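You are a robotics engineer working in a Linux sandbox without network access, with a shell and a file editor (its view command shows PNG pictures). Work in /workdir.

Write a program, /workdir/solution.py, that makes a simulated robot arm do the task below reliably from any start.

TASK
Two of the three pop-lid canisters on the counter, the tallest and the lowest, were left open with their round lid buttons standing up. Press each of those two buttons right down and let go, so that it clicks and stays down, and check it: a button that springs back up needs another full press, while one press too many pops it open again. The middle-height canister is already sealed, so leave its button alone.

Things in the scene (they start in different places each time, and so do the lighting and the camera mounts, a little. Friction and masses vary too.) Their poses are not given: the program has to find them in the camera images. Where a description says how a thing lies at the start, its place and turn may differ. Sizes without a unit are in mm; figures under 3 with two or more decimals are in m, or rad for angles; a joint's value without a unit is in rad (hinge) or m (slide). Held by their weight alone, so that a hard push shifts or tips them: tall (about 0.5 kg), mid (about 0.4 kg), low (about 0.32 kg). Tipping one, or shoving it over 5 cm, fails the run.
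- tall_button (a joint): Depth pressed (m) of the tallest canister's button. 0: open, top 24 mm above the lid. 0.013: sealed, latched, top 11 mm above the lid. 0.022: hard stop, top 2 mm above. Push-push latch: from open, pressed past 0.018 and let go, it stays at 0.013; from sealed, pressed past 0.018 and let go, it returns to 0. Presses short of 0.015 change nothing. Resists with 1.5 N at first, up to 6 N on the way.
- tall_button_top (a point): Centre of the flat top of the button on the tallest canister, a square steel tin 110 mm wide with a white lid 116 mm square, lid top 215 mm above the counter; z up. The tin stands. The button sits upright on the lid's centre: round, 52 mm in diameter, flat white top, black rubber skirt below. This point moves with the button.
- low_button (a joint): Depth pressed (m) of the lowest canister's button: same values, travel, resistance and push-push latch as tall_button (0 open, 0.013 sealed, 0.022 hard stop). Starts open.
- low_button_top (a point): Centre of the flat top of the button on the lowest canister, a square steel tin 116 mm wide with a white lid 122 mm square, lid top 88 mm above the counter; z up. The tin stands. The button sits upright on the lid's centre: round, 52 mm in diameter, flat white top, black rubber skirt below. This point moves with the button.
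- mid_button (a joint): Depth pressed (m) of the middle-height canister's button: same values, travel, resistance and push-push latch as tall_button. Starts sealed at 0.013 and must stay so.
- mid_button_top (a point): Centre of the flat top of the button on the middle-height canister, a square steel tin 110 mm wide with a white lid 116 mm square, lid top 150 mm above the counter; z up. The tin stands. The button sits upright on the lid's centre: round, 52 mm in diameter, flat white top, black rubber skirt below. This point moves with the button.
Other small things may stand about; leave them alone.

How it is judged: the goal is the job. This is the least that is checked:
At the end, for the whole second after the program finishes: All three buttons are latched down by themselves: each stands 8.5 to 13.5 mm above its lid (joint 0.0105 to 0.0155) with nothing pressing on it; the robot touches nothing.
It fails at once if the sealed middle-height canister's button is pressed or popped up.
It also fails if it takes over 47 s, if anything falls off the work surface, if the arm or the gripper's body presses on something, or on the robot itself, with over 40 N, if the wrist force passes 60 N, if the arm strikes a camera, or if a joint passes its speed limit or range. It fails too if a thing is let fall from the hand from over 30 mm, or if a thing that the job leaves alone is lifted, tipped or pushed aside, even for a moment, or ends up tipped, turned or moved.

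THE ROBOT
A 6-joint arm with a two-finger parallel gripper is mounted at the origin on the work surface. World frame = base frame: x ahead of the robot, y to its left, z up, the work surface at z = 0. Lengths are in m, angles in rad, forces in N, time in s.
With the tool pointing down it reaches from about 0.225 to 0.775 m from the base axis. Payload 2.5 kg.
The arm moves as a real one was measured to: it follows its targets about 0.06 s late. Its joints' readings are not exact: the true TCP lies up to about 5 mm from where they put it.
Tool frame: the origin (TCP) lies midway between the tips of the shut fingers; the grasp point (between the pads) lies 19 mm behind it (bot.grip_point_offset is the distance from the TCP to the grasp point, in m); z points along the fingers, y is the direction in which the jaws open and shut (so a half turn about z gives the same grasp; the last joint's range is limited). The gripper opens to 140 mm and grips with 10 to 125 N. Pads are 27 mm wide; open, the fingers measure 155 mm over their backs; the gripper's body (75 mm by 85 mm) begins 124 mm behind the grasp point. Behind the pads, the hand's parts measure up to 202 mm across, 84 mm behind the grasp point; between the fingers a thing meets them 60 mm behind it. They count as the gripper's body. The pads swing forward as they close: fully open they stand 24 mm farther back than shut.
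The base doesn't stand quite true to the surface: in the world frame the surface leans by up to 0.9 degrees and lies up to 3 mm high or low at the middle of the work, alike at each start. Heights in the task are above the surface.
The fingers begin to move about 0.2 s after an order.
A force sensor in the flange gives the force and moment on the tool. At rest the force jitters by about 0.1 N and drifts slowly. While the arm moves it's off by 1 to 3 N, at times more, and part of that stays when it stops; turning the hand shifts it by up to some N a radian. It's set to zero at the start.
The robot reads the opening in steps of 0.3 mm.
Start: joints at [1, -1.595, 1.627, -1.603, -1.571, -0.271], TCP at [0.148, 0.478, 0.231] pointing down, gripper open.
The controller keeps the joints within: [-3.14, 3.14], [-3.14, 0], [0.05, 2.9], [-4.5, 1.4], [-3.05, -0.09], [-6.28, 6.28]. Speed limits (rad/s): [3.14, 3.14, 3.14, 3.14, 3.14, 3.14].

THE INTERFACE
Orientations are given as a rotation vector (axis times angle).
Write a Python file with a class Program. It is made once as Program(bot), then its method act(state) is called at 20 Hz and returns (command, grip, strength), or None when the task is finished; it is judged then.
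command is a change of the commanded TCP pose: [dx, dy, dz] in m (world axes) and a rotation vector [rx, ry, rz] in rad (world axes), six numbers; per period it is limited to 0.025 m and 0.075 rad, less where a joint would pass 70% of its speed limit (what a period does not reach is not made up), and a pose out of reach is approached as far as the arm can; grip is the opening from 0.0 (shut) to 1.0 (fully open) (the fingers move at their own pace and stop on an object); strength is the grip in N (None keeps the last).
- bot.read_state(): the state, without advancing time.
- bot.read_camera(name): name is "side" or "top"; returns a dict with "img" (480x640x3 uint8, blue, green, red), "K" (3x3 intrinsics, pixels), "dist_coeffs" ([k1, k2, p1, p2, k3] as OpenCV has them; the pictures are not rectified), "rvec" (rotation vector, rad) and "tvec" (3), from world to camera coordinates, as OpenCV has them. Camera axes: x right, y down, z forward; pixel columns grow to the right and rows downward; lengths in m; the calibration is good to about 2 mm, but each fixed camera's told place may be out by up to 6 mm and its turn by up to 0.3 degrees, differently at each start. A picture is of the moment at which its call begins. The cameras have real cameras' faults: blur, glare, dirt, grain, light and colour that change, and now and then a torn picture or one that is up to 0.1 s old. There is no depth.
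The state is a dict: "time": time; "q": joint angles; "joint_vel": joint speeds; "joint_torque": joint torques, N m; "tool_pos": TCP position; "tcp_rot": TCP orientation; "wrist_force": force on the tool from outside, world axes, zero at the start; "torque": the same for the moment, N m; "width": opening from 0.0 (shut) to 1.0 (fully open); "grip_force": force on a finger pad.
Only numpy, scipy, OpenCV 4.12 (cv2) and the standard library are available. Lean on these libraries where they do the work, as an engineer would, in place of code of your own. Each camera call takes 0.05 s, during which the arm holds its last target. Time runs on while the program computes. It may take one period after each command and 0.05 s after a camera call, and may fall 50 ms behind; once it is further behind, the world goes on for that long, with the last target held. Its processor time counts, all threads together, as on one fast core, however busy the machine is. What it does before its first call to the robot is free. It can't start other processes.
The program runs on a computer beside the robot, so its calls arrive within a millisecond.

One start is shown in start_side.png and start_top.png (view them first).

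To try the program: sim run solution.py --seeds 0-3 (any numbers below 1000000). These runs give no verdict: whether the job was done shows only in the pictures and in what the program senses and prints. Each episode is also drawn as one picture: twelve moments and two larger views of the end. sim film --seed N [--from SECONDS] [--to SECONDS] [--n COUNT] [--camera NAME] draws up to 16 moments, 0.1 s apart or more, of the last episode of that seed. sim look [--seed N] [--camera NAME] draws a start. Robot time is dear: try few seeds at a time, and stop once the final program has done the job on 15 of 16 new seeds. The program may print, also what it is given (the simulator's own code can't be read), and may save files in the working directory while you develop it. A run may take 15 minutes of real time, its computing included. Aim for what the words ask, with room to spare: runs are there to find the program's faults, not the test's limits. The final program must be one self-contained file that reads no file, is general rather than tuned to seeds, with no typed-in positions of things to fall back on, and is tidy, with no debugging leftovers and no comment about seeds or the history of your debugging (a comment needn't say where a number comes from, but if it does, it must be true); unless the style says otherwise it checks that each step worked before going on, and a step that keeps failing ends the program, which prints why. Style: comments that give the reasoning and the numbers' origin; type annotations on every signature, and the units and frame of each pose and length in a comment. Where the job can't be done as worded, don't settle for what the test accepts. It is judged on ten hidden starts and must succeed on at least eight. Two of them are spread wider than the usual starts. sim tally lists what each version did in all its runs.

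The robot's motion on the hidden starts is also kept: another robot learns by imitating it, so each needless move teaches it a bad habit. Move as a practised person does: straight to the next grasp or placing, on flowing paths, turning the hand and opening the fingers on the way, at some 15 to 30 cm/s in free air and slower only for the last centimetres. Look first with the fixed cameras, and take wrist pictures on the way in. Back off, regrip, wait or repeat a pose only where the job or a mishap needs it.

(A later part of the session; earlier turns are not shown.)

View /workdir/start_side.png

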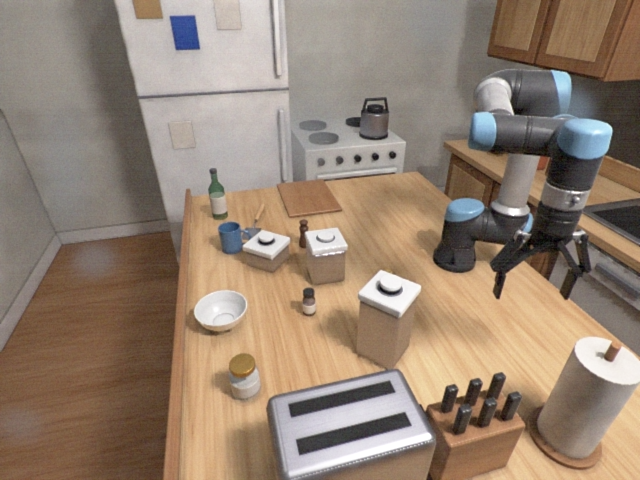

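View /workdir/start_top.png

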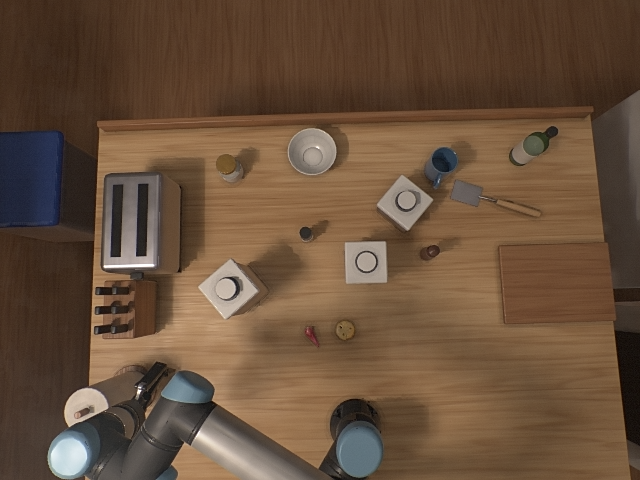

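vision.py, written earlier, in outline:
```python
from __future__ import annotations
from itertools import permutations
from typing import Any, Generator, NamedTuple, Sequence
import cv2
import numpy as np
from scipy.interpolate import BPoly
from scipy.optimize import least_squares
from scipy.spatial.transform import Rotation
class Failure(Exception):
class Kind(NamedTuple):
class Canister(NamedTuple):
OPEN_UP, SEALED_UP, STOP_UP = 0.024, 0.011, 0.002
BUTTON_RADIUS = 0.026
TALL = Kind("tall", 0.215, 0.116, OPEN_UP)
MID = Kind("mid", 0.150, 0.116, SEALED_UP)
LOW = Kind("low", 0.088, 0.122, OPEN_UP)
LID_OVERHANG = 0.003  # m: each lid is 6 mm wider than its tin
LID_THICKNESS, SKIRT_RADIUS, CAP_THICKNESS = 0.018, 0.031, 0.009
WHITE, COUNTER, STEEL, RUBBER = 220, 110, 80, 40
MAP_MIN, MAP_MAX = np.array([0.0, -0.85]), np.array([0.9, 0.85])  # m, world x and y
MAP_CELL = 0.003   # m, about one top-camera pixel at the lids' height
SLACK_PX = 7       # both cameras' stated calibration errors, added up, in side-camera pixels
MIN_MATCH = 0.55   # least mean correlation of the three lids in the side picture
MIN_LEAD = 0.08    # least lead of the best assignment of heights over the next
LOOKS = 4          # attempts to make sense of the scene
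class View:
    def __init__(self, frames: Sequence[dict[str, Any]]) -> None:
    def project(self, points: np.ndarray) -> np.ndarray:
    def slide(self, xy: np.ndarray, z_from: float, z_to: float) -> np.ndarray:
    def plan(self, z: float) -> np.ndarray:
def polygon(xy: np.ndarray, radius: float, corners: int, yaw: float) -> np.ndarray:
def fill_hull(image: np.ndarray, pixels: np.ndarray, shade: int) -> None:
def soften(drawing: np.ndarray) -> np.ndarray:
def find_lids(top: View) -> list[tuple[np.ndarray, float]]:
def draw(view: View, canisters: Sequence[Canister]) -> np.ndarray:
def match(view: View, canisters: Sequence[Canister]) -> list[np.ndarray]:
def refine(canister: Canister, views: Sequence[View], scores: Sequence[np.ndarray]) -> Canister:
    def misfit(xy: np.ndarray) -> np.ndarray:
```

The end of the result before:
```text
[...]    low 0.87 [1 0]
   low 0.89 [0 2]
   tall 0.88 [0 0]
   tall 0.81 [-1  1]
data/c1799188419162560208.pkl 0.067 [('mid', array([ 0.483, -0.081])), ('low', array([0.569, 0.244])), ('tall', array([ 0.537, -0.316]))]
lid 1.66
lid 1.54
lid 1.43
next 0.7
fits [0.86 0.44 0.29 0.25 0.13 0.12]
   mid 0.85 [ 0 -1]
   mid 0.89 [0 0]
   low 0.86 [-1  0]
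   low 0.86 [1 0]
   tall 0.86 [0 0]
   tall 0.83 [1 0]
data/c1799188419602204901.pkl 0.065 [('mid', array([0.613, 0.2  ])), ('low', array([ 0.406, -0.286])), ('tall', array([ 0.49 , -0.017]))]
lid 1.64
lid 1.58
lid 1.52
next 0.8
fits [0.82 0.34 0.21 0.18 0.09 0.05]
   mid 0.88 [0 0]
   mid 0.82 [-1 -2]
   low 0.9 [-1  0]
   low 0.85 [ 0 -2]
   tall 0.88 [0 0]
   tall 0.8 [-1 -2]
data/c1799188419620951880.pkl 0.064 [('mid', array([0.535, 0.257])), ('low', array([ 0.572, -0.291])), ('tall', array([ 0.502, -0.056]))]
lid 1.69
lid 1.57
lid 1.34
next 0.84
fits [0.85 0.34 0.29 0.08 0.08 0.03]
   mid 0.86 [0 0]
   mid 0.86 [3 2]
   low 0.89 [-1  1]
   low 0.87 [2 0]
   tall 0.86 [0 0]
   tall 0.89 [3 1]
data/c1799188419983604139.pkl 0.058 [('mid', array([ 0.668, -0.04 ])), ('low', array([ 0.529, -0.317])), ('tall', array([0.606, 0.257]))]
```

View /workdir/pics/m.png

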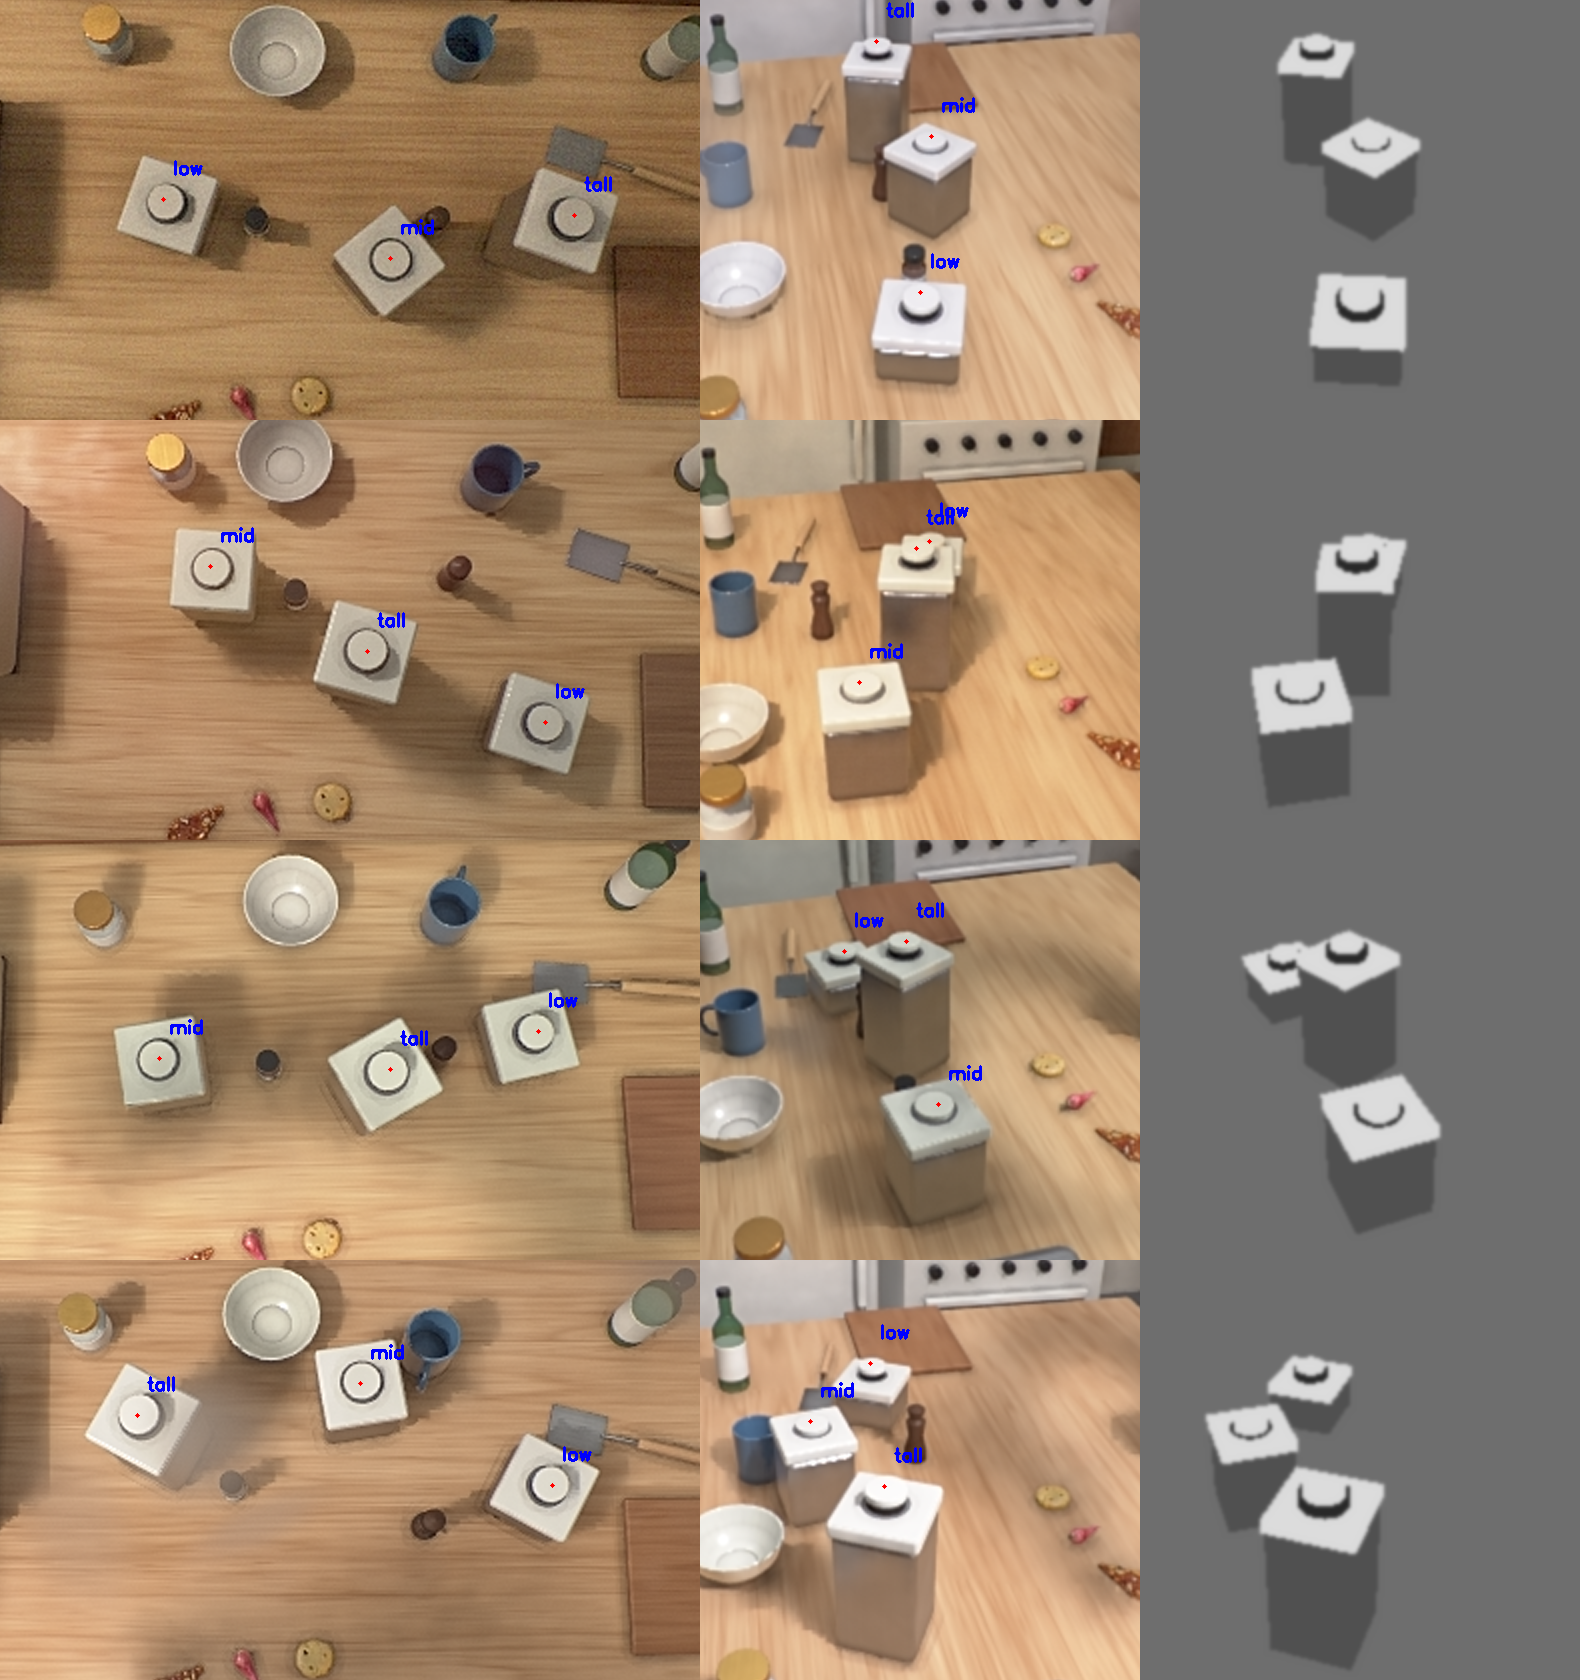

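```bash
cd /workdir; cat > tune.py <<'E'
import pickle,glob,itertools,io,contextlib
import vision as V, numpy as np
D=[]
with contextlib.redirect_stdout(io.StringIO()):
  for f in sorted(glob.glob('data/c*.pkl')):
    d=pickle.load(open(f,'rb'));t,s=V.View(d['top']),V.View(d['side']);D.append((t,s,V.identify(t,s)))
R=[]
for p in itertools.product([.014,.018,.022,.026],[.027,.029,.031,.033],[.006,.008,.010]):
    V.LID_THICKNESS,V.SKIRT_RADIUS,V.CAP_THICKNESS=p
    a=[np.mean([m.max() for d in D for m in V.match(d[i],d[2])]) for i in (0,1)];R.append((sum(a),a,p))
for r in sorted(R)[-6:]:print(r)
E
python3 tune.py
cat > motion.py <<'E'


# -------------------------------------------------------------------------------- paths

PERIOD = 0.05         # s between commands
CRUISE_SPEED = 0.28   # m/s in free air
ACCELERATION = 0.7    # m/s^2, along the path and across it
CLEARANCE = 0.03      # m, kept from the tins: twice the camera and arm errors together
# The hand as upright boxes about the tool axis: half thickness (tool x), half width (tool y)
# and height of the underside above the TCP, all in m, rounded up from the robot description.
HAND = ((0.015, 0.030, 0.0), (0.040, 0.101, 0.060))
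UP = np.array([0.0, 0.0, 1.0])


def hand_gap(tcp: np.ndarray, yaw: np.ndarray, canister: Canister) -> float:
    """Least gap (m) from a tin to the hand, over TCP points (m, world) and their yaws (rad)."""
    dx, dy = (canister.xy - tcp[:, :2]).T
    along_x = np.abs(dx * np.cos(yaw) + dy * np.sin(yaw))
    along_y = np.abs(dy * np.cos(yaw) - dx * np.sin(yaw))
    radius = canister.kind.lid_width / np.sqrt(2)  # the tin counts as the cylinder around it
    top_z = canister.kind.lid_z + canister.kind.button_up
    gaps = []
    for half_x, half_y, height in HAND:
        beside = np.hypot(np.maximum(along_x - half_x, 0), np.maximum(along_y - half_y, 0)) - radius
        gaps.append(np.maximum(beside, tcp[:, 2] + height - top_z))
    return float(np.min(gaps))


def choose_yaw(yaw: float, target: Canister, others: Sequence[Canister]) -> float:
    """The hand yaw (rad, world) nearest to the present one that clears the neighbours."""
    bottom = np.array([[*target.xy, target.kind.lid_z]])
    yaws = yaw + np.radians(sorted(range(-90, 91, 10), key=abs))
    gaps = [min(CLEARANCE, *(hand_gap(bottom, y, other) for other in others)) for y in yaws]
    return float(yaws[np.argmax(gaps)])


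def plan_arc(start: np.ndarray, start_yaw: float, goal: np.ndarray, goal_yaw: float,
             obstacles: Sequence[Canister]) -> np.ndarray:
    """The lowest smooth arc that clears the obstacles and comes straight down on the goal.

    Returns closely spaced poses as rows [x, y, z (m), yaw (rad)], world frame.
    """
    u = np.linspace(0, 1, 300)
    for crest in max(start[2], goal[2]) + np.arange(0.03, 0.3, 0.01):
        # Bezier points: doubling the two raised ones makes the ends steep and the top flat.
        rise, fall = [*start[:2], crest, start_yaw], [*goal[:2], crest, goal_yaw]
        points = np.array([[*start, start_yaw], rise, rise, fall, fall, [*goal, goal_yaw]])
        arc = BPoly(points[:, None, :], [0, 1])(u)
        if all(hand_gap(arc[:, :3], arc[:, 3], c) >= min(
                CLEARANCE, hand_gap(arc[[0, -1], :3], arc[[0, -1], 3], c) - 0.005) for c in obstacles):
            return arc
    raise Failure("no clear path over the canisters")


def pace(arc: np.ndarray, start_speed: float, end_speed: float) -> np.ndarray:
    """One pose of the arc (rows as in plan_arc) per period, between two speeds (m/s)."""
    steps = np.diff(arc[:, :3], axis=0)
    lengths = np.linalg.norm(steps, axis=1)
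    bends = np.linalg.norm(np.diff(steps / lengths[:, None], axis=0), axis=1) / lengths[1:]  # 1/m
    speeds = np.r_[start_speed, np.minimum(CRUISE_SPEED, np.sqrt(ACCELERATION / (bends + 1e-9))), end_speed]
    # No point may be faster than speeding up from, or braking for, any other allows.
    along = np.r_[0, np.cumsum(lengths)]
    speeds = np.sqrt(np.min(speeds ** 2 + 2 * ACCELERATION * np.abs(along[:, None] - along), axis=1))
    times = np.r_[0, np.cumsum(2 * lengths / (speeds[:-1] + speeds[1:]))]
    ticks = np.linspace(0, times[-1], int(np.ceil(times[-1] / PERIOD)) + 1)[1:]
    return np.column_stack([np.interp(ticks, times, column) for column in arc.T])
E
cat > exp.py <<'E'
import pickle
class Program:
    def __init__(s,bot):
        s.bot=bot;s.g=s.run();s.log=[];s.tag=''
    def act(s,st):
        s.st=st
        r=next(s.g,None)
        s.log.append((s.tag,st,s.cmd.copy()))
        if r is None: pickle.dump(s.log,open('/workdir/data/exp.pkl','wb'))
        return r
    def go(s,p):
        d=p-s.cmd;s.cmd=np.array(p);return [*d[:3],0,0,d[3]],0.0,40
    def z(s,dz): return s.go(s.cmd+[0,0,dz,0])
    def to(s,z,v,hold):
        while abs(z-s.cmd[2])>1e-6: yield s.z(np.clip(z-s.cmd[2],-v*PERIOD,v*PERIOD))
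        for _ in range(hold): yield s.z(0)
    def run(s):
        cs=identify(*[View([s.bot.read_camera(n) for _ in range(3)]) for n in('top','side')])
        R=Rotation.from_rotvec(s.st['tcp_rot']).as_matrix()
        s.cmd=np.r_[s.st['tool_pos'],np.arctan2(R[1,0],R[0,0])]
        for c in sorted([c for c in cs if c.kind!=MID],key=lambda c:-c.xy[1]):
            print(c);o=[x for x in cs if x is not c];L=c.kind.lid_z
            s.tag='fly'
            for p in pace(plan_arc(s.cmd[:3],s.cmd[3],np.r_[c.xy,L+.04],choose_yaw(s.cmd[3],c,o),o),0,.04): yield s.go(p)
            s.tag='part';yield from s.to(L+.014,.04,8)
            s.tag='up';yield from s.to(L+.019,.04,8)
            s.tag='up2';yield from s.to(L+.04,.06,8)
            f0=s.st['wrist_force'][2];s.tag='press'
            while s.st['wrist_force'][2]-f0<11 and s.cmd[2]>L-.012: yield s.z(-PERIOD*(.04 if s.cmd[2]>L+.014 else .015))
            s.tag='hold'
            for _ in range(4): yield s.z(0)
            zs=s.st['tool_pos'][2]
            s.tag='rel';yield from s.to(zs+.014,.04,8)
            s.tag='off';yield from s.to(zs+.035,.06,8)
E
cat vision.py motion.py exp.py > e1.py; sim run e1.py --seeds 0
cat > pl.py <<'E'
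import pickle,numpy as np
np.set_printoptions(suppress=True,linewidth=200)
for t,s,c in pickle.load(open('data/exp.pkl','rb')):
    print(t,'%.2f'%s['time'],(c[:3]*1e3).round(1),(s['tool_pos']*1e3).round(1),s['wrist_force'].round(1),round(s['width'],2))
E
python3 pl.py
```

```text
(np.float32(1.7535377), [np.float32(0.8806331), np.float32(0.8729045)], (0.018, 0.029, 0.006))
(np.float32(1.7540658), [np.float32(0.87935406), np.float32(0.87471175)], (0.014, 0.029, 0.01))
(np.float32(1.754092), [np.float32(0.8816824), np.float32(0.87240964)], (0.014, 0.029, 0.006))
(np.float32(1.7561626), [np.float32(0.87852854), np.float32(0.87763405)], (0.018, 0.029, 0.01))
(np.float32(1.7574223), [np.float32(0.8806774), np.float32(0.8767449)], (0.014, 0.029, 0.008))
(np.float32(1.7583872), [np.float32(0.8797789), np.float32(0.8786083)], (0.018, 0.029, 0.008))
seed 0: ran (17.9 s)
  peaks (forces smoothed over 0.04 s; joint_speed as a share of its limit): {'wrist_N': 18.25, 'joint_speed': 0.19}
  printed:
    lid 1.69
    lid 1.57
    lid 1.34
    next 0.84
    fits [0.85 0.34 0.29 0.08 0.08 0.03]
       mid 0.86 [0 0]
       mid 0.86 [3 2]
       low 0.89 [-1  1]
       low 0.87 [2 0]
       tall 0.86 [0 0]
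       tall 0.89 [3 1]
    Canister(kind=Kind(name='tall', lid_z=0.215, lid_width=0.116, button_up=0.024), xy=array([0.60570954, 0.25663913]), yaw=1.0471975511965976)
    Canister(kind=Kind(name='low', lid_z=0.088, lid_width=0.122, button_up=0.024), xy=array([ 0.52913177, -0.3169796 ]), yaw=1.0471975511965976)
seed 0 drawn, picture: /workdir/pics/film_5_0.png
1 run
fly 0.00 [147.7 477.7 232.1] [147.7 477.7 231.2] [0. 0. 0.] 1.0
fly 0.35 [147.7 477.7 234.6] [147.6 477.6 231.3] [ 0.   0.5 -0.1] 1.0
fly 0.40 [147.8 477.6 238.8] [147.6 477.6 232.1] [-0.3 -0.1 -0.4] 1.0
fly 0.45 [148.4 477.3 244.7] [147.6 477.5 234.4] [-0.1 -0.2 -1.1] 1.0
fly 0.50 [150.2 476.5 250.7] [147.7 477.4 238.3] [-0.4  0.  -1.3] 1.0
fly 0.55 [153.3 475.  255.6] [148.4 477.2 243.8] [-1.1  0.8 -2.3] 0.93
fly 0.60 [158.1 472.7 260. ] [150.1 476.5 249.7] [-1.6  0.1 -0.4] 0.84
fly 0.65 [165.  469.3 263.9] [153.1 475.1 254.9] [-1.5  2.   0.4] 0.75
fly 0.70 [173.8 465.1 267.2] [157.8 472.9 259.5] [-2.7  0.7 -0.5] 0.66
fly 0.75 [184.3 460.  270. ] [164.4 469.7 263.4] [-3.2  0.1  0.7] 0.57
fly 0.80 [196.2 454.3 272.4] [172.8 465.7 266.8] [-2.1  1.2 -0.9] 0.48
fly 0.85 [208.5 448.3 274.3] [183.1 460.7 269.7] [-0.5 -0.8  0.2] 0.39
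fly 0.90 [220.9 442.4 275.7] [194.7 455.1 272.2] [-1.4 -0.1 -0.5] 0.31
fly 0.95 [233.3 436.4 276.9] [207.  449.2 274.1] [-1.4 -1.  -0.9] 0.22
fly 1.00 [245.6 430.4 277.9] [219.4 443.3 275.6] [-0.5  0.6 -1.3] 0.13
fly 1.05 [258.  424.4 278.8] [231.7 437.3 276.8] [-0.4  0.4 -0.2] 0.04
fly 1.10 [270.4 418.5 279.5] [244.1 431.3 277.9] [-0.3  0.4 -0.7] 0.0
fly 1.15 [282.8 412.5 280.1] [256.5 425.3 278.7] [ 0.4  0.1 -0.3] 0.0
fly 1.20 [295.2 406.5 280.6] [268.9 419.3 279.4] [ 1.1  1.7 -1.1] 0.0
fly 1.25 [307.6 400.5 281. ] [281.3 413.3 280. ] [-1.  -0.1  0.3] 0.0
fly 1.30 [320.  394.5 281.4] [293.7 407.3 280.6] [-2.3  0.1 -0.4] 0.0
fly 1.35 [332.5 388.5 281.7] [306.1 401.3 281. ] [-1.2  1.1 -2.2] 0.0
fly 1.40 [344.9 382.5 282. ] [318.5 395.3 281.4] [-0.5  2.8 -1. ] 0.0
fly 1.45 [357.3 376.5 282.2] [331.  389.3 281.7] [-0.6 -1.3 -0.5] 0.0
fly 1.50 [369.7 370.5 282.3] [343.4 383.3 282. ] [-0.1  2.2 -0.3] 0.0
fly 1.55 [382.1 364.6 282.4] [355.8 377.4 282.2] [-0.6  1.4 -0.1] 0.0
fly 1.60 [394.5 358.6 282.5] [368.2 371.4 282.3] [-0.2  2.1 -0.3] 0.0
fly 1.65 [406.9 352.6 282.5] [380.6 365.4 282.5] [0.4 1.9 0.3] 0.0
fly 1.70 [419.3 346.6 282.5] [393.  359.4 282.5] [-0.9  0.1 -0.3] 0.0
fly 1.75 [431.8 340.6 282.4] [405.4 353.4 282.6] [-0.7  1.7 -1.4] 0.0
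fly 1.80 [444.2 334.6 282.3] [417.8 347.4 282.5] [-1.3  0.5 -0.8] 0.0
fly 1.85 [456.6 328.6 282.2] [430.3 341.4 282.5] [ 0.7 -0.1 -0.9] 0.0
fly 1.90 [469.  322.6 282. ] [442.7 335.4 282.4] [ 0.3 -0.5 -0.2] 0.0
fly 1.95 [481.4 316.6 281.7] [455.1 329.4 282.2] [ 1.5  0.8 -1.2] 0.0
fly 2.00 [493.8 310.6 281.4] [467.5 323.4 282. ] [-0.8  0.3 -0.4] 0.0
fly 2.05 [506.2 304.6 281. ] [479.9 317.4 281.8] [1.5 0.2 0.1] 0.0
fly 2.10 [518.6 298.7 280.4] [492.3 311.5 281.5] [-1.1  0.2  0.6] 0.0
fly 2.15 [531.  292.7 279.8] [504.7 305.5 281.1] [-1.6  1.6 -0.8] 0.0
fly 2.20 [543.4 286.7 279. ] [517.1 299.5 280.6] [-2.6  0.4 -0.1] 0.0
fly 2.25 [555.8 280.7 278.1] [529.5 293.5 280. ] [-0.2  0.2  1.2] 0.0
fly 2.30 [567.8 274.9 276.8] [541.9 287.5 279.2] [-0.8  2.1  0.8] 0.0
fly 2.35 [578.2 269.9 275.3] [554.3 281.6 278.2] [ 0.  -0.2 -1.1] 0.0
fly 2.40 [587.1 265.6 273.5] [566.2 275.8 277. ] [ 0.3  0.  -1.4] 0.0
fly 2.45 [594.3 262.1 271.4] [576.8 270.6 275.4] [ 0.2  1.1 -0.5] 0.0
fly 2.50 [599.8 259.5 268.8] [585.9 266.2 273.6] [ 0.  -0.4 -0.9] 0.0
fly 2.55 [603.3 257.8 265.7] [593.4 262.5 271.4] [ 0.7 -0.4 -0.1] 0.0
fly 2.60 [605.1 256.9 262.1] [599.1 259.8 268.8] [ 0.3 -1.  -0.5] 0.0
fly 2.65 [605.7 256.7 257.8] [602.8 257.9 265.9] [ 1.2 -0.4 -0.1] 0.0
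fly 2.70 [605.7 256.6 255. ] [604.9 256.9 262.2] [ 0.1  0.3 -1. ] 0.0
part 2.75 [605.7 256.6 253. ] [605.7 256.5 258.3] [ 0.1  0.5 -1.3] 0.0
part 2.80 [605.7 256.6 251. ] [605.7 256.5 255.2] [ 0.3  0.  -1.4] 0.0
part 2.85 [605.7 256.6 249. ] [605.7 256.6 253. ] [-0.4 -0.8  0. ] 0.0
part 2.90 [605.7 256.6 247. ] [605.7 256.6 251.1] [ 0.4 -0.2  0.2] 0.0
part 2.95 [605.7 256.6 245. ] [605.7 256.6 249.2] [0.4 0.6 0.7] 0.0
part 3.00 [605.7 256.6 243. ] [605.7 256.6 247.2] [-0.4 -0.6 -0.1] 0.0
part 3.05 [605.7 256.6 241. ] [605.7 256.6 245.2] [ 0.7 -0.  -0.1] 0.0
part 3.10 [605.7 256.6 239. ] [605.7 256.6 243.2] [ 0.6  1.  -0. ] 0.0
part 3.15 [605.7 256.6 237. ] [605.7 256.7 241.3] [ 0.  -0.4 -0.9] 0.0
part 3.20 [605.7 256.6 235. ] [605.7 256.6 239.2] [-0.7 -0.4 -0.1] 0.0
part 3.25 [605.7 256.6 233. ] [605.7 256.6 237.3] [-0.5 -0.5  2.8] -0.0
part 3.30 [605.7 256.6 231. ] [605.8 256.6 235.4] [-1.1 -0.2  2. ] -0.0
part 3.35 [605.7 256.6 229. ] [605.8 256.6 233.5] [-1.4 -1.1  3.2] -0.0
part 3.40 [605.7 256.6 229. ] [605.8 256.6 231.5] [-1.9 -0.6  3.5] -0.0
part 3.45 [605.7 256.6 229. ] [605.8 256.6 229.9] [-1.2 -0.2  2.7] 0.0
part 3.50 [605.7 256.6 229. ] [605.8 256.6 229.2] [-0.9  0.7  2.6] 0.0
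part 3.55 [605.7 256.6 229. ] [605.8 256.6 229.2] [-1.3  0.3  2.7] 0.0
part 3.60 [605.7 256.6 229. ] [605.8 256.6 229.2] [-1.7  0.5  2.5] -0.0
part 3.65 [605.7 256.6 229. ] [605.8 256.6 229.2] [-1.5  0.4  2.5] -0.0
part 3.70 [605.7 256.6 229. ] [605.8 256.6 229.2] [-1.5  0.4  2.3] -0.0
part 3.75 [605.7 256.6 229. ] [605.8 256.6 229.3] [-1.3  0.4  2.1] -0.0
up 3.80 [605.7 256.6 231. ] [605.8 256.6 229.2] [-1.5  0.3  2.2] -0.0
up 3.85 [605.7 256.6 233. ] [605.7 256.6 229.5] [-1.   0.2  1.5] 0.0
up 3.90 [605.7 256.6 234. ] [605.7 256.6 230.8] [-0.3 -0.2  0.3] 0.0
up 3.95 [605.7 256.6 234. ] [605.8 256.6 232.7] [-1.4  0.4  1.1] -0.0
up 4.00 [605.7 256.6 234. ] [605.8 256.6 233.9] [-2.2  0.7  1.7] -0.0
up 4.05 [605.7 256.6 234. ] [605.8 256.6 234.3] [-1.4  0.6  1.3] -0.0
up 4.10 [605.7 256.6 234. ] [605.8 256.6 234.3] [-1.1  0.5  1.5] -0.0
up 4.15 [605.7 256.6 234. ] [605.8 256.6 234.2] [-1.2  1.1  1.7] -0.0
up 4.20 [605.7 256.6 234. ] [605.8 256.6 234.2] [-0.9  0.9  1.7] -0.0
up 4.25 [605.7 256.6 234. ] [605.8 256.6 234.2] [-0.7  0.9  1.6] -0.0
up 4.30 [605.7 256.6 234. ] [605.8 256.6 234.2] [-0.7  0.8  1.7] -0.0
up2 4.35 [605.7 256.6 237. ] [605.8 256.6 234.2] [-0.7  0.6  1.8] -0.0
up2 4.40 [605.7 256.6 240. ] [605.7 256.6 234.5] [-0.6  1.  -0.4] 0.0
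up2 4.45 [605.7 256.6 243. ] [605.7 256.6 236.6] [ 0.7  0.7 -1.2] 0.0
up2 4.50 [605.7 256.6 246. ] [605.7 256.6 239.5] [-0.1 -0.1 -0.4] 0.0
up2 4.55 [605.7 256.6 249. ] [605.7 256.6 242.6] [ 0.2  1.1 -0.9] 0.0
up2 4.60 [605.7 256.6 252. ] [605.7 256.6 245.6] [-0.1  0.6 -0.4] 0.0
up2 4.65 [605.7 256.6 255. ] [605.7 256.7 248.6] [-0.2  0.  -1.1] 0.0
up2 4.70 [605.7 256.6 255. ] [605.7 256.6 251.6] [-0.7 -0.   0.2] 0.0
up2 4.75 [605.7 256.6 255. ] [605.8 256.7 254.3] [-0.5 -0.9  1. ] 0.0
up2 4.80 [605.7 256.6 255. ] [605.9 256.7 255.2] [-0.5  0.1 -0.7] 0.0
up2 4.85 [605.7 256.6 255. ] [605.8 256.7 255.2] [-0.4 -0.4 -1.1] 0.0
up2 4.90 [605.7 256.6 255. ] [605.7 256.7 255.1] [-0.4  0.2 -1. ] 0.0
up2 4.95 [605.7 256.6 255. ] [605.7 256.6 255. ] [-0.4  0.4 -1.1] 0.0
up2 5.00 [605.7 256.6 255. ] [605.7 256.7 255. ] [-0.7  0.3 -0.9] 0.0
up2 5.05 [605.7 256.6 255. ] [605.7 256.6 255. ] [-0.9  0.1 -0.9] 0.0
press 5.10 [605.7 256.6 253. ] [605.7 256.6 255. ] [-0.6  0.1 -1.1] 0.0
press 5.15 [605.7 256.6 251. ] [605.8 256.7 254.8] [-1.5 -0.1 -0.4] 0.0
press 5.20 [605.7 256.6 249. ] [605.8 256.7 253.3] [-1.  -0.7 -0.5] 0.0
press 5.25 [605.7 256.6 247. ] [605.8 256.7 251.4] [-0.7 -1.4 -0.1] 0.0
press 5.30 [605.7 256.6 245. ] [605.7 256.6 249.3] [ 0.5  0.4 -1. ] 0.0
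press 5.35 [605.7 256.6 243. ] [605.7 256.7 247.3] [-0.3  0.8  0.6] 0.0
press 5.40 [605.7 256.6 241. ] [605.7 256.6 245.3] [-0.7  0.7 -1. ] 0.0
press 5.45 [605.7 256.6 239. ] [605.7 256.6 243.3] [-0.6 -0.3  0.4] 0.0
press 5.50 [605.7 256.6 237. ] [605.7 256.6 241.2] [-0.8 -0.3 -0.6] 0.0
press 5.55 [605.7 256.6 235. ] [605.7 256.6 239.3] [-0.2  0.6  0.8] 0.0
press 5.60 [605.7 256.6 233. ] [605.8 256.6 237.3] [-1.4  0.1  2.2] -0.0
press 5.65 [605.7 256.6 231. ] [605.7 256.6 235.4] [-1.7 -0.1  2.8] -0.0
press 5.70 [605.7 256.6 229. ] [605.8 256.6 233.5] [-1.  -0.8  2.4] -0.0
press 5.75 [605.7 256.6 228.2] [605.8 256.6 231.5] [-0.6 -0.7  3.5] -0.0
press 5.80 [605.7 256.6 227.5] [605.8 256.6 229.7] [-0.7  0.   2.3] -0.0
press 5.85 [605.7 256.6 226.7] [605.8 256.6 228.6] [-0.3  0.1  2.3] -0.0
press 5.90 [605.7 256.6 226. ] [605.8 256.6 227.9] [-0.6 -0.9  3.3] -0.0
press 5.95 [605.7 256.6 225.2] [605.8 256.6 227.2] [ 0.  -0.8  3. ] -0.0
press 6.00 [605.7 256.6 224.5] [605.8 256.6 226.4] [-0.  -0.   3.6] -0.0
press 6.05 [605.7 256.6 223.7] [605.8 256.6 225.7] [-1.1 -0.3  3.4] -0.0
press 6.10 [605.7 256.6 223. ] [605.8 256.6 225. ] [-0.8  0.6  3.1] -0.0
press 6.15 [605.7 256.6 222.2] [605.8 256.5 224.2] [-0.6 -0.1  3. ] -0.0
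press 6.20 [605.7 256.6 221.5] [605.8 256.6 223.5] [-0.2 -0.5  2.8] -0.0
press 6.25 [605.7 256.6 220.7] [605.8 256.5 222.7] [-0.6 -0.8  2.6] -0.0
press 6.30 [605.7 256.6 220. ] [605.8 256.5 221.9] [-1.1 -0.8  2.9] -0.0
press 6.35 [605.7 256.6 219.2] [605.8 256.5 221.2] [-0.6 -0.3  3.6] -0.0
press 6.40 [605.7 256.6 218.5] [605.8 256.5 220.5] [-0.6 -0.9  3.2] -0.0
press 6.45 [605.7 256.6 217.7] [605.8 256.5 219.7] [-0.9 -0.5  3.5] -0.0
press 6.50 [605.7 256.6 217. ] [605.8 256.5 219. ] [-1.4 -0.8  3.7] -0.0
press 6.55 [605.7 256.6 216.2] [605.8 256.5 218.2] [-1.5 -1.3  3.6] -0.0
press 6.60 [605.7 256.6 215.5] [605.8 256.5 217.5] [-1.1 -1.2  3.9] -0.0
press 6.65 [605.7 256.6 214.7] [605.9 256.5 216.8] [-1.5 -1.1  9.7] -0.0
hold 6.70 [605.7 256.6 214.7] [606.  256.5 216.5] [-3.9 -1.1 15.5] -0.0
hold 6.75 [605.7 256.6 214.7] [606.  256.5 216.4] [-5.1 -1.3 19. ] -0.0
hold 6.80 [605.7 256.6 214.7] [606.  256.5 216.5] [-5.3 -1.4 17.6] -0.0
hold 6.85 [605.7 256.6 214.7] [606.  256.5 216.5] [-4.9 -1.5 17. ] -0.0
rel 6.90 [605.7 256.6 216.7] [606.  256.5 216.5] [-5.4 -1.6 17.1] -0.0
rel 6.95 [605.7 256.6 218.7] [605.9 256.5 216.7] [-4.1 -1.2 11.4] -0.0
rel 7.00 [605.7 256.6 220.7] [605.8 256.5 217.4] [-0.9 -0.1  1.5] 0.0
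rel 7.05 [605.7 256.6 222.7] [605.8 256.5 218.9] [-0.8 -1.3  2.1] 0.0
rel 7.10 [605.7 256.6 224.7] [605.8 256.5 220.8] [-1.   0.3  2.2] -0.0
rel 7.15 [605.7 256.6 226.7] [605.8 256.5 222.7] [-0.8 -0.2  2.6] -0.0
rel 7.20 [605.7 256.6 228.7] [605.8 256.5 224.7] [-0.5  0.5  0.9] -0.0
rel 7.25 [605.7 256.6 230.5] [605.8 256.6 226.7] [-0.1  0.3 -1.9] -0.0
rel 7.30 [605.7 256.6 230.5] [605.7 256.6 228.5] [-0.1 -0.6 -1. ] -0.0
rel 7.35 [605.7 256.6 230.5] [605.8 256.6 230.1] [ 0.2 -0.1  0.6] -0.0
rel 7.40 [605.7 256.6 230.5] [605.8 256.7 230.7] [-0.2 -0.2 -0.1] -0.0
rel 7.45 [605.7 256.6 230.5] [605.8 256.7 230.6] [ 0.1 -0.3 -0.7] -0.0
rel 7.50 [605.7 256.6 230.5] [605.7 256.7 230.6] [ 0.1 -0.3 -0.6] -0.0
rel 7.55 [605.7 256.6 230.5] [605.7 256.6 230.5] [ 0.1  0.1 -0.4] -0.0
rel 7.60 [605.7 256.6 230.5] [605.7 256.6 230.5] [ 0.1 -0.1 -0.6] -0.0
rel 7.65 [605.7 256.6 230.5] [605.7 256.6 230.5] [ 0.3 -0.1 -0.5] -0.0
off 7.70 [605.7 256.6 233.5] [605.7 256.6 230.5] [ 0.2 -0.1 -0.6] -0.0
off 7.75 [605.7 256.6 236.5] [605.6 256.6 230.8] [-0.1  0.2 -2. ] -0.0
off 7.80 [605.7 256.6 239.5] [605.5 256.6 232.9] [ 0.1  0.9 -1. ] -0.0
off 7.85 [605.7 256.6 242.5] [605.6 256.6 236. ] [ 0.5  0.3 -0. ] -0.0
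off 7.90 [605.7 256.6 245.5] [605.7 256.6 239.1] [-0.2  1.2 -0. ] -0.0
off 7.95 [605.7 256.6 248.5] [605.7 256.6 242.1] [-1.   0.4 -0.2] -0.0
off 8.00 [605.7 256.6 251.5] [605.7 256.6 245.1] [-1.1  0.2 -0.2] -0.0
off 8.05 [605.7 256.6 251.5] [605.7 256.6 248.1] [ 0.   1.2 -1.1] -0.0
off 8.10 [605.7 256.6 251.5] [605.8 256.7 250.8] [0.2 1.  1.2] -0.0
off 8.15 [605.7 256.6 251.5] [605.9 256.7 251.7] [-0.5  0.5  0.2] -0.0
off 8.20 [605.7 256.6 251.5] [605.8 256.7 251.7] [-0.3  0.3 -0.4] -0.0
off 8.25 [605.7 256.6 251.5] [605.7 256.6 251.6] [-0.5 -0.1  0.1] -0.0
off 8.30 [605.7 256.6 251.5] [605.7 256.6 251.5] [-0.3  0.2 -0.3] -0.0
off 8.35 [605.7 256.6 251.5] [605.7 256.6 251.5] [-0.8  0.   0.4] -0.0
off 8.40 [605.7 256.6 251.5] [605.7 256.6 251.5] [-0.6 -0.1 -0.1] -0.0
fly 8.45 [605.7 256.6 252.4] [605.7 256.6 251.5] [-0.5  0.3  0.3] -0.0
fly 8.50 [605.7 256.6 254.9] [605.6 256.6 251.6] [-0.3  0.5 -0.5] -0.0
fly 8.55 [605.6 255.8 258.9] [605.6 256.6 252.4] [-0.7  0.5 -1.3] -0.0
fly 8.60 [605.3 253.5 262.3] [605.5 256.5 254.6] [ 0.  -0.4 -2. ] -0.0
fly 8.65 [604.7 249.3 265.3] [605.5 255.7 258.1] [-0.5 -0.6 -1. ] -0.0
fly 8.70 [603.9 242.9 267.8] [605.3 253.6 261.7] [-0.4  0.9  0.4] -0.0
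fly 8.75 [602.8 234.5 269.8] [604.8 249.7 264.8] [ 1.1  2.4 -0.3] -0.0
fly 8.80 [601.4 224.4 271.5] [603.9 243.6 267.3] [ 0.7  2.1 -0.9] -0.0
fly 8.85 [599.8 212.6 272.9] [602.9 235.5 269.4] [-1.3  2.2 -1.1] -0.0
fly 8.90 [598.  199.2 274.1] [601.6 225.6 271.2] [-0.2 -0.1 -0.8] -0.0
fly 8.95 [596.2 185.6 275. ] [600.  214.  272.7] [-3.  -0.5 -1. ] -0.0
fly 9.00 [594.4 171.9 275.7] [598.3 200.9 273.9] [-1.  -0.7  1.2] -0.0
fly 9.05 [592.6 158.3 276.3] [596.5 187.3 274.9] [-2.1 -0.8  0.1] -0.0
fly 9.10 [590.8 144.6 276.7] [594.7 173.7 275.7] [-1.2 -0.  -0.7] -0.0
fly 9.15 [588.9 131.  277. ] [592.9 160.  276.3] [0.6 0.9 0.6] -0.0
fly 9.20 [587.1 117.3 277.3] [591.1 146.3 276.7] [-0.  -0.7 -0.9] -0.0
fly 9.25 [585.3 103.7 277.5] [589.2 132.6 277. ] [-0.   0.1  0.2] -0.0
fly 9.30 [583.5  90.  277.6] [587.4 119.  277.3] [-0.8 -0.1 -1.2] -0.0
fly 9.35 [581.6  76.4 277.6] [585.6 105.3 277.5] [ 0.8  0.3 -1. ] -0.0
fly 9.40 [579.8  62.7 277.6] [583.8  91.7 277.6] [-2.3 -0.3  1.3] -0.0
fly 9.45 [578.   49.1 277.5] [581.9  78.  277.6] [0.1 0.4 1.1] -0.0
fly 9.50 [576.2  35.4 277.3] [580.1  64.4 277.6] [-1.2  0.9 -0.1] -0.0
fly 9.55 [574.4  21.7 277.1] [578.3  50.7 277.5] [-0.2  0.7 -1. ] -0.0
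fly 9.60 [572.5   8.1 276.9] [576.5  37.  277.4] [ 1.7 -1.3  1.9] -0.0
fly 9.65 [570.7  -5.6 276.5] [574.6  23.4 277.2] [ 0.7 -1.5  0.4] -0.0
fly 9.70 [568.9 -19.2 276.1] [572.8   9.8 276.9] [ 0.2  0.8 -0.8] -0.0
fly 9.75 [567.1 -32.9 275.7] [571.   -3.9 276.6] [-0.7 -0.9 -0.3] -0.0
fly 9.80 [565.2 -46.5 275.1] [569.2 -17.5 276.2] [0.1 0.9 0.6] -0.0
fly 9.85 [563.4 -60.1 274.5] [567.4 -31.2 275.8] [-0.4  0.4  0.9] -0.0
fly 9.90 [561.6 -73.8 273.8] [565.5 -44.8 275.2] [-1.6  1.5 -0.7] -0.0
fly 9.95 [559.8 -87.4 273. ] [563.8 -58.5 274.7] [-0.9  0.9 -1. ] -0.0
fly 10.00 [ 558.  -101.   272.1] [561.9 -72.1 273.9] [-0.6  2.1 -1.5] -0.0
fly 10.05 [ 556.1 -114.7  271. ] [560.1 -85.7 273.1] [-0.5  2.7 -0.5] -0.0
fly 10.10 [ 554.3 -128.3  269.9] [558.3 -99.4 272.2] [1.  0.5 0.6] -0.0
fly 10.15 [ 552.5 -141.9  268.6] [ 556.4 -113.   271.2] [-0.   2.2 -1. ] -0.0
fly 10.20 [ 550.7 -155.4  267.1] [ 554.6 -126.6  270.1] [-1.4  1.5 -1.7] -0.0
fly 10.25 [ 548.9 -169.   265.4] [ 552.8 -140.2  268.8] [-2.5  0.9 -0. ] -0.0
fly 10.30 [ 547.1 -182.5  263.5] [ 551.  -153.8  267.3] [ 0.1 -0.3  1. ] -0.0
fly 10.35 [ 545.3 -196.   261.3] [ 549.2 -167.3  265.6] [-0.5 -1.5 -1. ] -0.0
fly 10.40 [ 543.5 -209.4  258.7] [ 547.4 -180.9  263.7] [-0.7  1.5  0.8] -0.0
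fly 10.45 [ 541.7 -222.8  255.8] [ 545.6 -194.3  261.6] [-0.8  2.1 -0.9] -0.0
fly 10.50 [ 539.9 -236.   252.3] [ 543.8 -207.8  259.1] [-0.2 -0.4  1.6] -0.0
fly 10.55 [ 538.2 -249.   248.2] [ 542.  -221.1  256.2] [0.4 0.3 1.3] -0.0
fly 10.60 [ 536.5 -261.8  243.3] [ 540.3 -234.4  252.8] [ 0.5 -0.8  0.6] -0.0
fly 10.65 [ 534.9 -274.   237.3] [ 538.6 -247.4  248.8] [ 0.5 -0.8  1.6] -0.0
fly 10.70 [ 533.4 -285.   230.3] [ 536.9 -260.2  243.9] [ 1.3 -0.8  3. ] -0.0
fly 10.75 [ 532.2 -293.8  222.8] [ 535.2 -272.4  238. ] [-1.1 -2.2  1.7] -0.0
fly 10.80 [ 531.3 -300.8  214.6] [ 533.7 -283.5  231.2] [-1.8 -2.7  0.6] -0.0
fly 10.85 [ 530.5 -306.4  205.6] [ 532.4 -292.7  223.7] [-1.4 -1.7 -0.8] -0.0
fly 10.90 [ 530.  -310.7  195.3] [ 531.5 -300.   215.5] [ 1.  -1.4 -0.4] -0.0
fly 10.95 [ 529.5 -313.9  183.1] [ 530.7 -305.8  206.6] [ 1.4 -1.4  0.3] -0.0
fly 11.00 [ 529.3 -315.7  170.3] [ 530.2 -310.4  196.4] [-0.2 -0.6 -0.2] -0.0
fly 11.05 [ 529.2 -316.5  159. ] [ 529.7 -313.6  184.7] [ 1.7 -0.1  0.7] -0.0
fly 11.10 [ 529.2 -316.8  149.4] [ 529.4 -315.6  172.1] [-0.5 -2.4 -1.6] -0.0
fly 11.15 [ 529.1 -316.9  141.6] [ 529.1 -316.4  160.6] [-1.4  0.  -2.3] -0.0
fly 11.20 [ 529.1 -317.   135.3] [ 529.  -316.7  150.6] [-1.8  1.4 -2.3] -0.0
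fly 11.25 [ 529.1 -317.   130.8] [ 528.9 -316.8  142.5] [-0.6  0.7 -0.6] -0.0
fly 11.30 [ 529.1 -317.   128. ] [ 528.9 -316.8  136. ] [-1.2 -0.4 -0.5] -0.0
part 11.35 [ 529.1 -317.   126. ] [ 528.9 -316.8  131.3] [-1.4  0.7 -1. ] -0.0
part 11.40 [ 529.1 -317.   124. ] [ 528.9 -316.8  128.2] [-0.3 -0.1 -0.8] -0.0
part 11.45 [ 529.1 -317.   122. ] [ 529.  -316.9  126. ] [-0.3 -0.1 -1.2] -0.0
part 11.50 [ 529.1 -317.   120. ] [ 529.1 -316.9  124.1] [-0.6  0.3 -1.4] -0.0
part 11.55 [ 529.1 -317.   118. ] [ 529.1 -317.   122.2] [-0.2  0.7 -0.2] -0.0
part 11.60 [ 529.1 -317.   116. ] [ 529.1 -317.   120.2] [-0.9  0.3  0.4] -0.0
part 11.65 [ 529.1 -317.   114. ] [ 529.1 -317.   118.2] [-0.1  0.2  1. ] -0.0
part 11.70 [ 529.1 -317.   112. ] [ 529.2 -317.   116.3] [-0.7  0.1  2.1] -0.0
part 11.75 [ 529.1 -317.   110. ] [ 529.2 -317.   114.4] [-0.5 -0.6  2.5] -0.0
part 11.80 [ 529.1 -317.   108. ] [ 529.2 -317.1  112.5] [-0.4  0.8  2.8] -0.0
part 11.85 [ 529.1 -317.   106. ] [ 529.2 -317.1  110.5] [-1.2 -0.2  3.1] -0.0
part 11.90 [ 529.1 -317.   104. ] [ 529.2 -317.1  108.5] [0.1 0.  3.1] -0.0
part 11.95 [ 529.1 -317.   102. ] [ 529.2 -317.1  106.6] [0.4 0.1 3.2] -0.0
part 12.00 [ 529.1 -317.   102. ] [ 529.2 -317.1  104.6] [-1.  -0.3  3.3] -0.0
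part 12.05 [ 529.1 -317.   102. ] [ 529.2 -317.2  102.9] [-0.7 -0.4  1.3] 0.0
part 12.10 [ 529.1 -317.   102. ] [ 529.2 -317.2  102.3] [-0.2 -0.7  1.7] 0.0
part 12.15 [ 529.1 -317.   102. ] [ 529.2 -317.2  102.2] [-0.1 -0.3  2. ] 0.0
part 12.20 [ 529.1 -317.   102. ] [ 529.2 -317.2  102.2] [-0.2 -0.2  1.9] 0.0
part 12.25 [ 529.1 -317.   102. ] [ 529.2 -317.2  102.2] [-0.2 -0.1  1.7] 0.0
part 12.30 [ 529.1 -317.   102. ] [ 529.2 -317.2  102.2] [-0.5 -0.1  1.5] 0.0
part 12.35 [ 529.1 -317.   102. ] [ 529.2 -317.2  102.2] [-0.2 -0.3  1.6] 0.0
up 12.40 [ 529.1 -317.   104. ] [ 529.2 -317.2  102.2] [-0.4 -0.1  1.9] 0.0
up 12.45 [ 529.1 -317.   106. ] [ 529.1 -317.1  102.4] [-0.5  0.1 -0.2] 0.0
up 12.50 [ 529.1 -317.   107. ] [ 529.  -316.9  103.7] [ 0.6  1.  -0.4] 0.0
up 12.55 [ 529.1 -317.   107. ] [ 529.1 -317.   105.5] [-0.1  0.9  0.8] 0.0
up 12.60 [ 529.1 -317.   107. ] [ 529.2 -317.1  106.8] [0.5 0.9 0.6] 0.0
up 12.65 [ 529.1 -317.   107. ] [ 529.2 -317.1  107.1] [-0.   0.6 -0.1] 0.0
up 12.70 [ 529.1 -317.   107. ] [ 529.2 -317.   107.1] [-0.   0.5 -0.5] 0.0
up 12.75 [ 529.1 -317.   107. ] [ 529.1 -317.   107. ] [-0.4  0.5 -0.2] 0.0
up 12.80 [ 529.1 -317.   107. ] [ 529.1 -317.   107. ] [-0.   1.  -0.3] 0.0
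up 12.85 [ 529.1 -317.   107. ] [ 529.1 -317.   107. ] [-0.1  0.7 -0.4] 0.0
up 12.90 [ 529.1 -317.   107. ] [ 529.1 -317.   107. ] [ 0.1  1.  -0.2] 0.0
up2 12.95 [ 529.1 -317.   110. ] [ 529.1 -317.   107. ] [-0.2  0.7 -0.6] 0.0
up2 13.00 [ 529.1 -317.   113. ] [ 529.  -316.9  107.3] [ 0.3  0.5 -1.7] 0.0
up2 13.05 [ 529.1 -317.   116. ] [ 529.  -316.8  109.4] [ 0.2 -0.  -0.7] 0.0
up2 13.10 [ 529.1 -317.   119. ] [ 529.1 -316.9  112.5] [-0.   1.3 -1.2] 0.0
up2 13.15 [ 529.1 -317.   122. ] [ 529.1 -317.   115.6] [ 0.6 -0.1 -0.8] 0.0
up2 13.20 [ 529.1 -317.   125. ] [ 529.1 -317.   118.6] [-0.5  0.   0.1] 0.0
up2 13.25 [ 529.1 -317.   128. ] [ 529.1 -317.   121.6] [-0.8  0.1 -1.1] 0.0
up2 13.30 [ 529.1 -317.   128. ] [ 529.1 -317.   124.6] [ 0.  -0.5 -1.3] 0.0
up2 13.35 [ 529.1 -317.   128. ] [ 529.2 -317.1  127.3] [-0.3  0.2  1.5] 0.0
up2 13.40 [ 529.1 -317.   128. ] [ 529.3 -317.1  128.2] [-1.1  0.5  0.1] 0.0
up2 13.45 [ 529.1 -317.   128. ] [ 529.2 -317.   128.2] [-1.4  1.   0. ] 0.0
up2 13.50 [ 529.1 -317.   128. ] [ 529.2 -317.   128.1] [-1.3  0.8 -0.4] 0.0
up2 13.55 [ 529.1 -317.   128. ] [ 529.1 -317.   128. ] [-1.2  0.9 -0.3] 0.0
up2 13.60 [ 529.1 -317.   128. ] [ 529.1 -317.   128. ] [-1.4  0.6 -0.2] 0.0
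up2 13.65 [ 529.1 -317.   128. ] [ 529.1 -317.   128. ] [-1.2  0.9 -0.4] 0.0
press 13.70 [ 529.1 -317.   126. ] [ 529.1 -317.   128. ] [-1.   0.7 -0.3] 0.0
press 13.75 [ 529.1 -317.   124. ] [ 529.2 -317.   127.8] [-1.   0.8  0.8] 0.0
press 13.80 [ 529.1 -317.   122. ] [ 529.2 -317.1  126.4] [-0.9 -0.2  0.9] 0.0
press 13.85 [ 529.1 -317.   120. ] [ 529.2 -317.   124.4] [-1.1  0.6  0.8] 0.0
press 13.90 [ 529.1 -317.   118. ] [ 529.1 -317.   122.3] [-1.6  0.7  0.4] 0.0
press 13.95 [ 529.1 -317.   116. ] [ 529.1 -317.   120.3] [-2.4  0.4  0.4] 0.0
press 14.00 [ 529.1 -317.   114. ] [ 529.1 -317.   118.3] [-0.3  1.2  0.8] 0.0
press 14.05 [ 529.1 -317.   112. ] [ 529.1 -317.   116.3] [-0.8  1.2 -0. ] 0.0
press 14.10 [ 529.1 -317.   110. ] [ 529.1 -317.   114.2] [-0.9  0.6  1.1] 0.0
press 14.15 [ 529.1 -317.   108. ] [ 529.1 -317.   112.2] [-0.6  1.4 -0.1] 0.0
press 14.20 [ 529.1 -317.   106. ] [ 529.1 -317.   110.2] [-0.5  0.3 -0.1] 0.0
press 14.25 [ 529.1 -317.   104. ] [ 529.1 -317.   108.2] [-0.3  0.3  0.1] 0.0
press 14.30 [ 529.1 -317.   102. ] [ 529.1 -317.   106.3] [-0.5  0.5  0.1] 0.0
press 14.35 [ 529.1 -317.   101.2] [ 529.1 -317.   104.2] [ 0.   0.3 -0.3] 0.0
press 14.40 [ 529.1 -317.   100.5] [ 529.1 -317.   102.4] [ 0.3 -1.1 -0.6] 0.0
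press 14.45 [ 529.1 -317.    99.7] [ 529.2 -317.   101.4] [-1.   0.3  3.1] -0.0
press 14.50 [ 529.1 -317.    99. ] [ 529.2 -317.   100.8] [-1.   1.1  3.8] -0.0
press 14.55 [ 529.1 -317.    98.2] [ 529.2 -317.   100.1] [-1.6  0.5  3.3] -0.0
press 14.60 [ 529.1 -317.    97.5] [ 529.2 -317.    99.4] [-1.3  0.8  3.3] -0.0
press 14.65 [ 529.1 -317.    96.7] [ 529.2 -317.1   98.6] [-1.3  0.5  2.9] -0.0
press 14.70 [ 529.1 -317.    96. ] [ 529.2 -317.1   97.9] [-1.2  0.8  2.9] -0.0
press 14.75 [ 529.1 -317.    95.2] [ 529.2 -317.1   97.1] [-1.6  0.5  3.2] -0.0
press 14.80 [ 529.1 -317.    94.5] [ 529.2 -317.1   96.4] [-1.3  0.6  3.6] -0.0
hold 14.85 [ 529.1 -317.    94.5] [ 529.3 -317.1   95.8] [-3.1  2.1 12.1] -0.0
hold 14.90 [ 529.1 -317.    94.5] [ 529.3 -317.2   95.6] [-5.   3.7 17.1] -0.0
hold 14.95 [ 529.1 -317.    94.5] [ 529.4 -317.3   95.7] [-3.8  3.  14.6] -0.0
hold 15.00 [ 529.1 -317.    94.5] [ 529.4 -317.3   95.7] [-3.8  3.  14.3] -0.0
rel 15.05 [ 529.1 -317.    96.5] [ 529.4 -317.3   95.7] [-3.6  2.9 14.5] -0.0
rel 15.10 [ 529.1 -317.    98.5] [ 529.4 -317.2   95.9] [-2.4  2.4  8.5] 0.0
rel 15.15 [ 529.1 -317.   100.5] [ 529.2 -317.1   96.8] [-1.3 -0.   1.6] 0.0
rel 15.20 [ 529.1 -317.   102.5] [ 529.2 -317.1   98.6] [-0.2 -0.5  2.4] 0.0
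rel 15.25 [ 529.1 -317.   104.5] [ 529.2 -317.1  100.5] [-0.1  0.6  1.7] 0.0
rel 15.30 [ 529.1 -317.   106.5] [ 529.2 -317.1  102.5] [-0.3 -0.2  1.3] 0.0
rel 15.35 [ 529.1 -317.   108.5] [ 529.2 -317.   104.4] [-0.2 -0.1  0.1] 0.0
rel 15.40 [ 529.1 -317.   109.7] [ 529.2 -317.   106.4] [-0.6 -0.1 -0.7] 0.0
rel 15.45 [ 529.1 -317.   109.7] [ 529.2 -317.   108.2] [-0.1  0.9  0. ] 0.0
rel 15.50 [ 529.1 -317.   109.7] [ 529.2 -317.   109.5] [-0.7 -0.3  0.5] 0.0
rel 15.55 [ 529.1 -317.   109.7] [ 529.2 -317.1  109.8] [-0.8 -0.6 -0.8] 0.0
rel 15.60 [ 529.1 -317.   109.7] [ 529.2 -317.   109.8] [-0.5 -0.8 -0.4] 0.0
rel 15.65 [ 529.1 -317.   109.7] [ 529.1 -317.   109.7] [ 0.1 -0.4 -0.8] 0.0
rel 15.70 [ 529.1 -317.   109.7] [ 529.1 -317.   109.7] [-0.2  0.  -0.6] 0.0
rel 15.75 [ 529.1 -317.   109.7] [ 529.1 -317.   109.7] [ 0.1 -0.1 -0.9] 0.0
rel 15.80 [ 529.1 -317.   109.7] [ 529.1 -317.   109.7] [-0.1  0.1 -0.8] 0.0
off 15.85 [ 529.1 -317.   112.7] [ 529.1 -317.   109.7] [-0.1  0.2 -0.5] 0.0
off 15.90 [ 529.1 -317.   115.7] [ 529.  -316.9  110. ] [ 0.1  0.3 -2.4] 0.0
off 15.95 [ 529.1 -317.   118.7] [ 529.  -316.8  112.1] [-0.2  0.9 -1.1] 0.0
off 16.00 [ 529.1 -317.   121.7] [ 529.1 -316.9  115.1] [-0.5  0.3  0.3] 0.0
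off 16.05 [ 529.1 -317.   124.7] [ 529.1 -317.   118.2] [-0.6 -0.5 -0.4] 0.0
off 16.10 [ 529.1 -317.   127.7] [ 529.1 -317.   121.3] [ 0.1  0.4 -0.5] 0.0
off 16.15 [ 529.1 -317.   130.7] [ 529.1 -317.   124.3] [-0.   0.1 -1.5] 0.0
off 16.20 [ 529.1 -317.   130.7] [ 529.1 -317.   127.3] [-0.3 -0.6 -1. ] 0.0
off 16.25 [ 529.1 -317.   130.7] [ 529.2 -317.1  130. ] [-0.2 -0.5  1.6] 0.0
off 16.30 [ 529.1 -317.   130.7] [ 529.3 -317.1  130.9] [-0.5 -0.  -0. ] 0.0
off 16.35 [ 529.1 -317.   130.7] [ 529.2 -317.   130.9] [-1.1  0.1  0.1] 0.0
off 16.40 [ 529.1 -317.   130.7] [ 529.2 -317.   130.8] [-1.4 -0.  -0.3] 0.0
off 16.45 [ 529.1 -317.   130.7] [ 529.1 -317.   130.7] [-0.9  0.3 -0.6] 0.0
off 16.50 [ 529.1 -317.   130.7] [ 529.1 -317.   130.7] [-0.7  0.4 -0.6] 0.0
off 16.55 [ 529.1 -317.   130.7] [ 529.1 -317.   130.7] [-0.9  0.6 -0.3] 0.0
off 16.60 [ 529.1 -317.   130.7] [ 529.1 -317.   130.7] [-0.7  0.2 -0.1] 0.0
```

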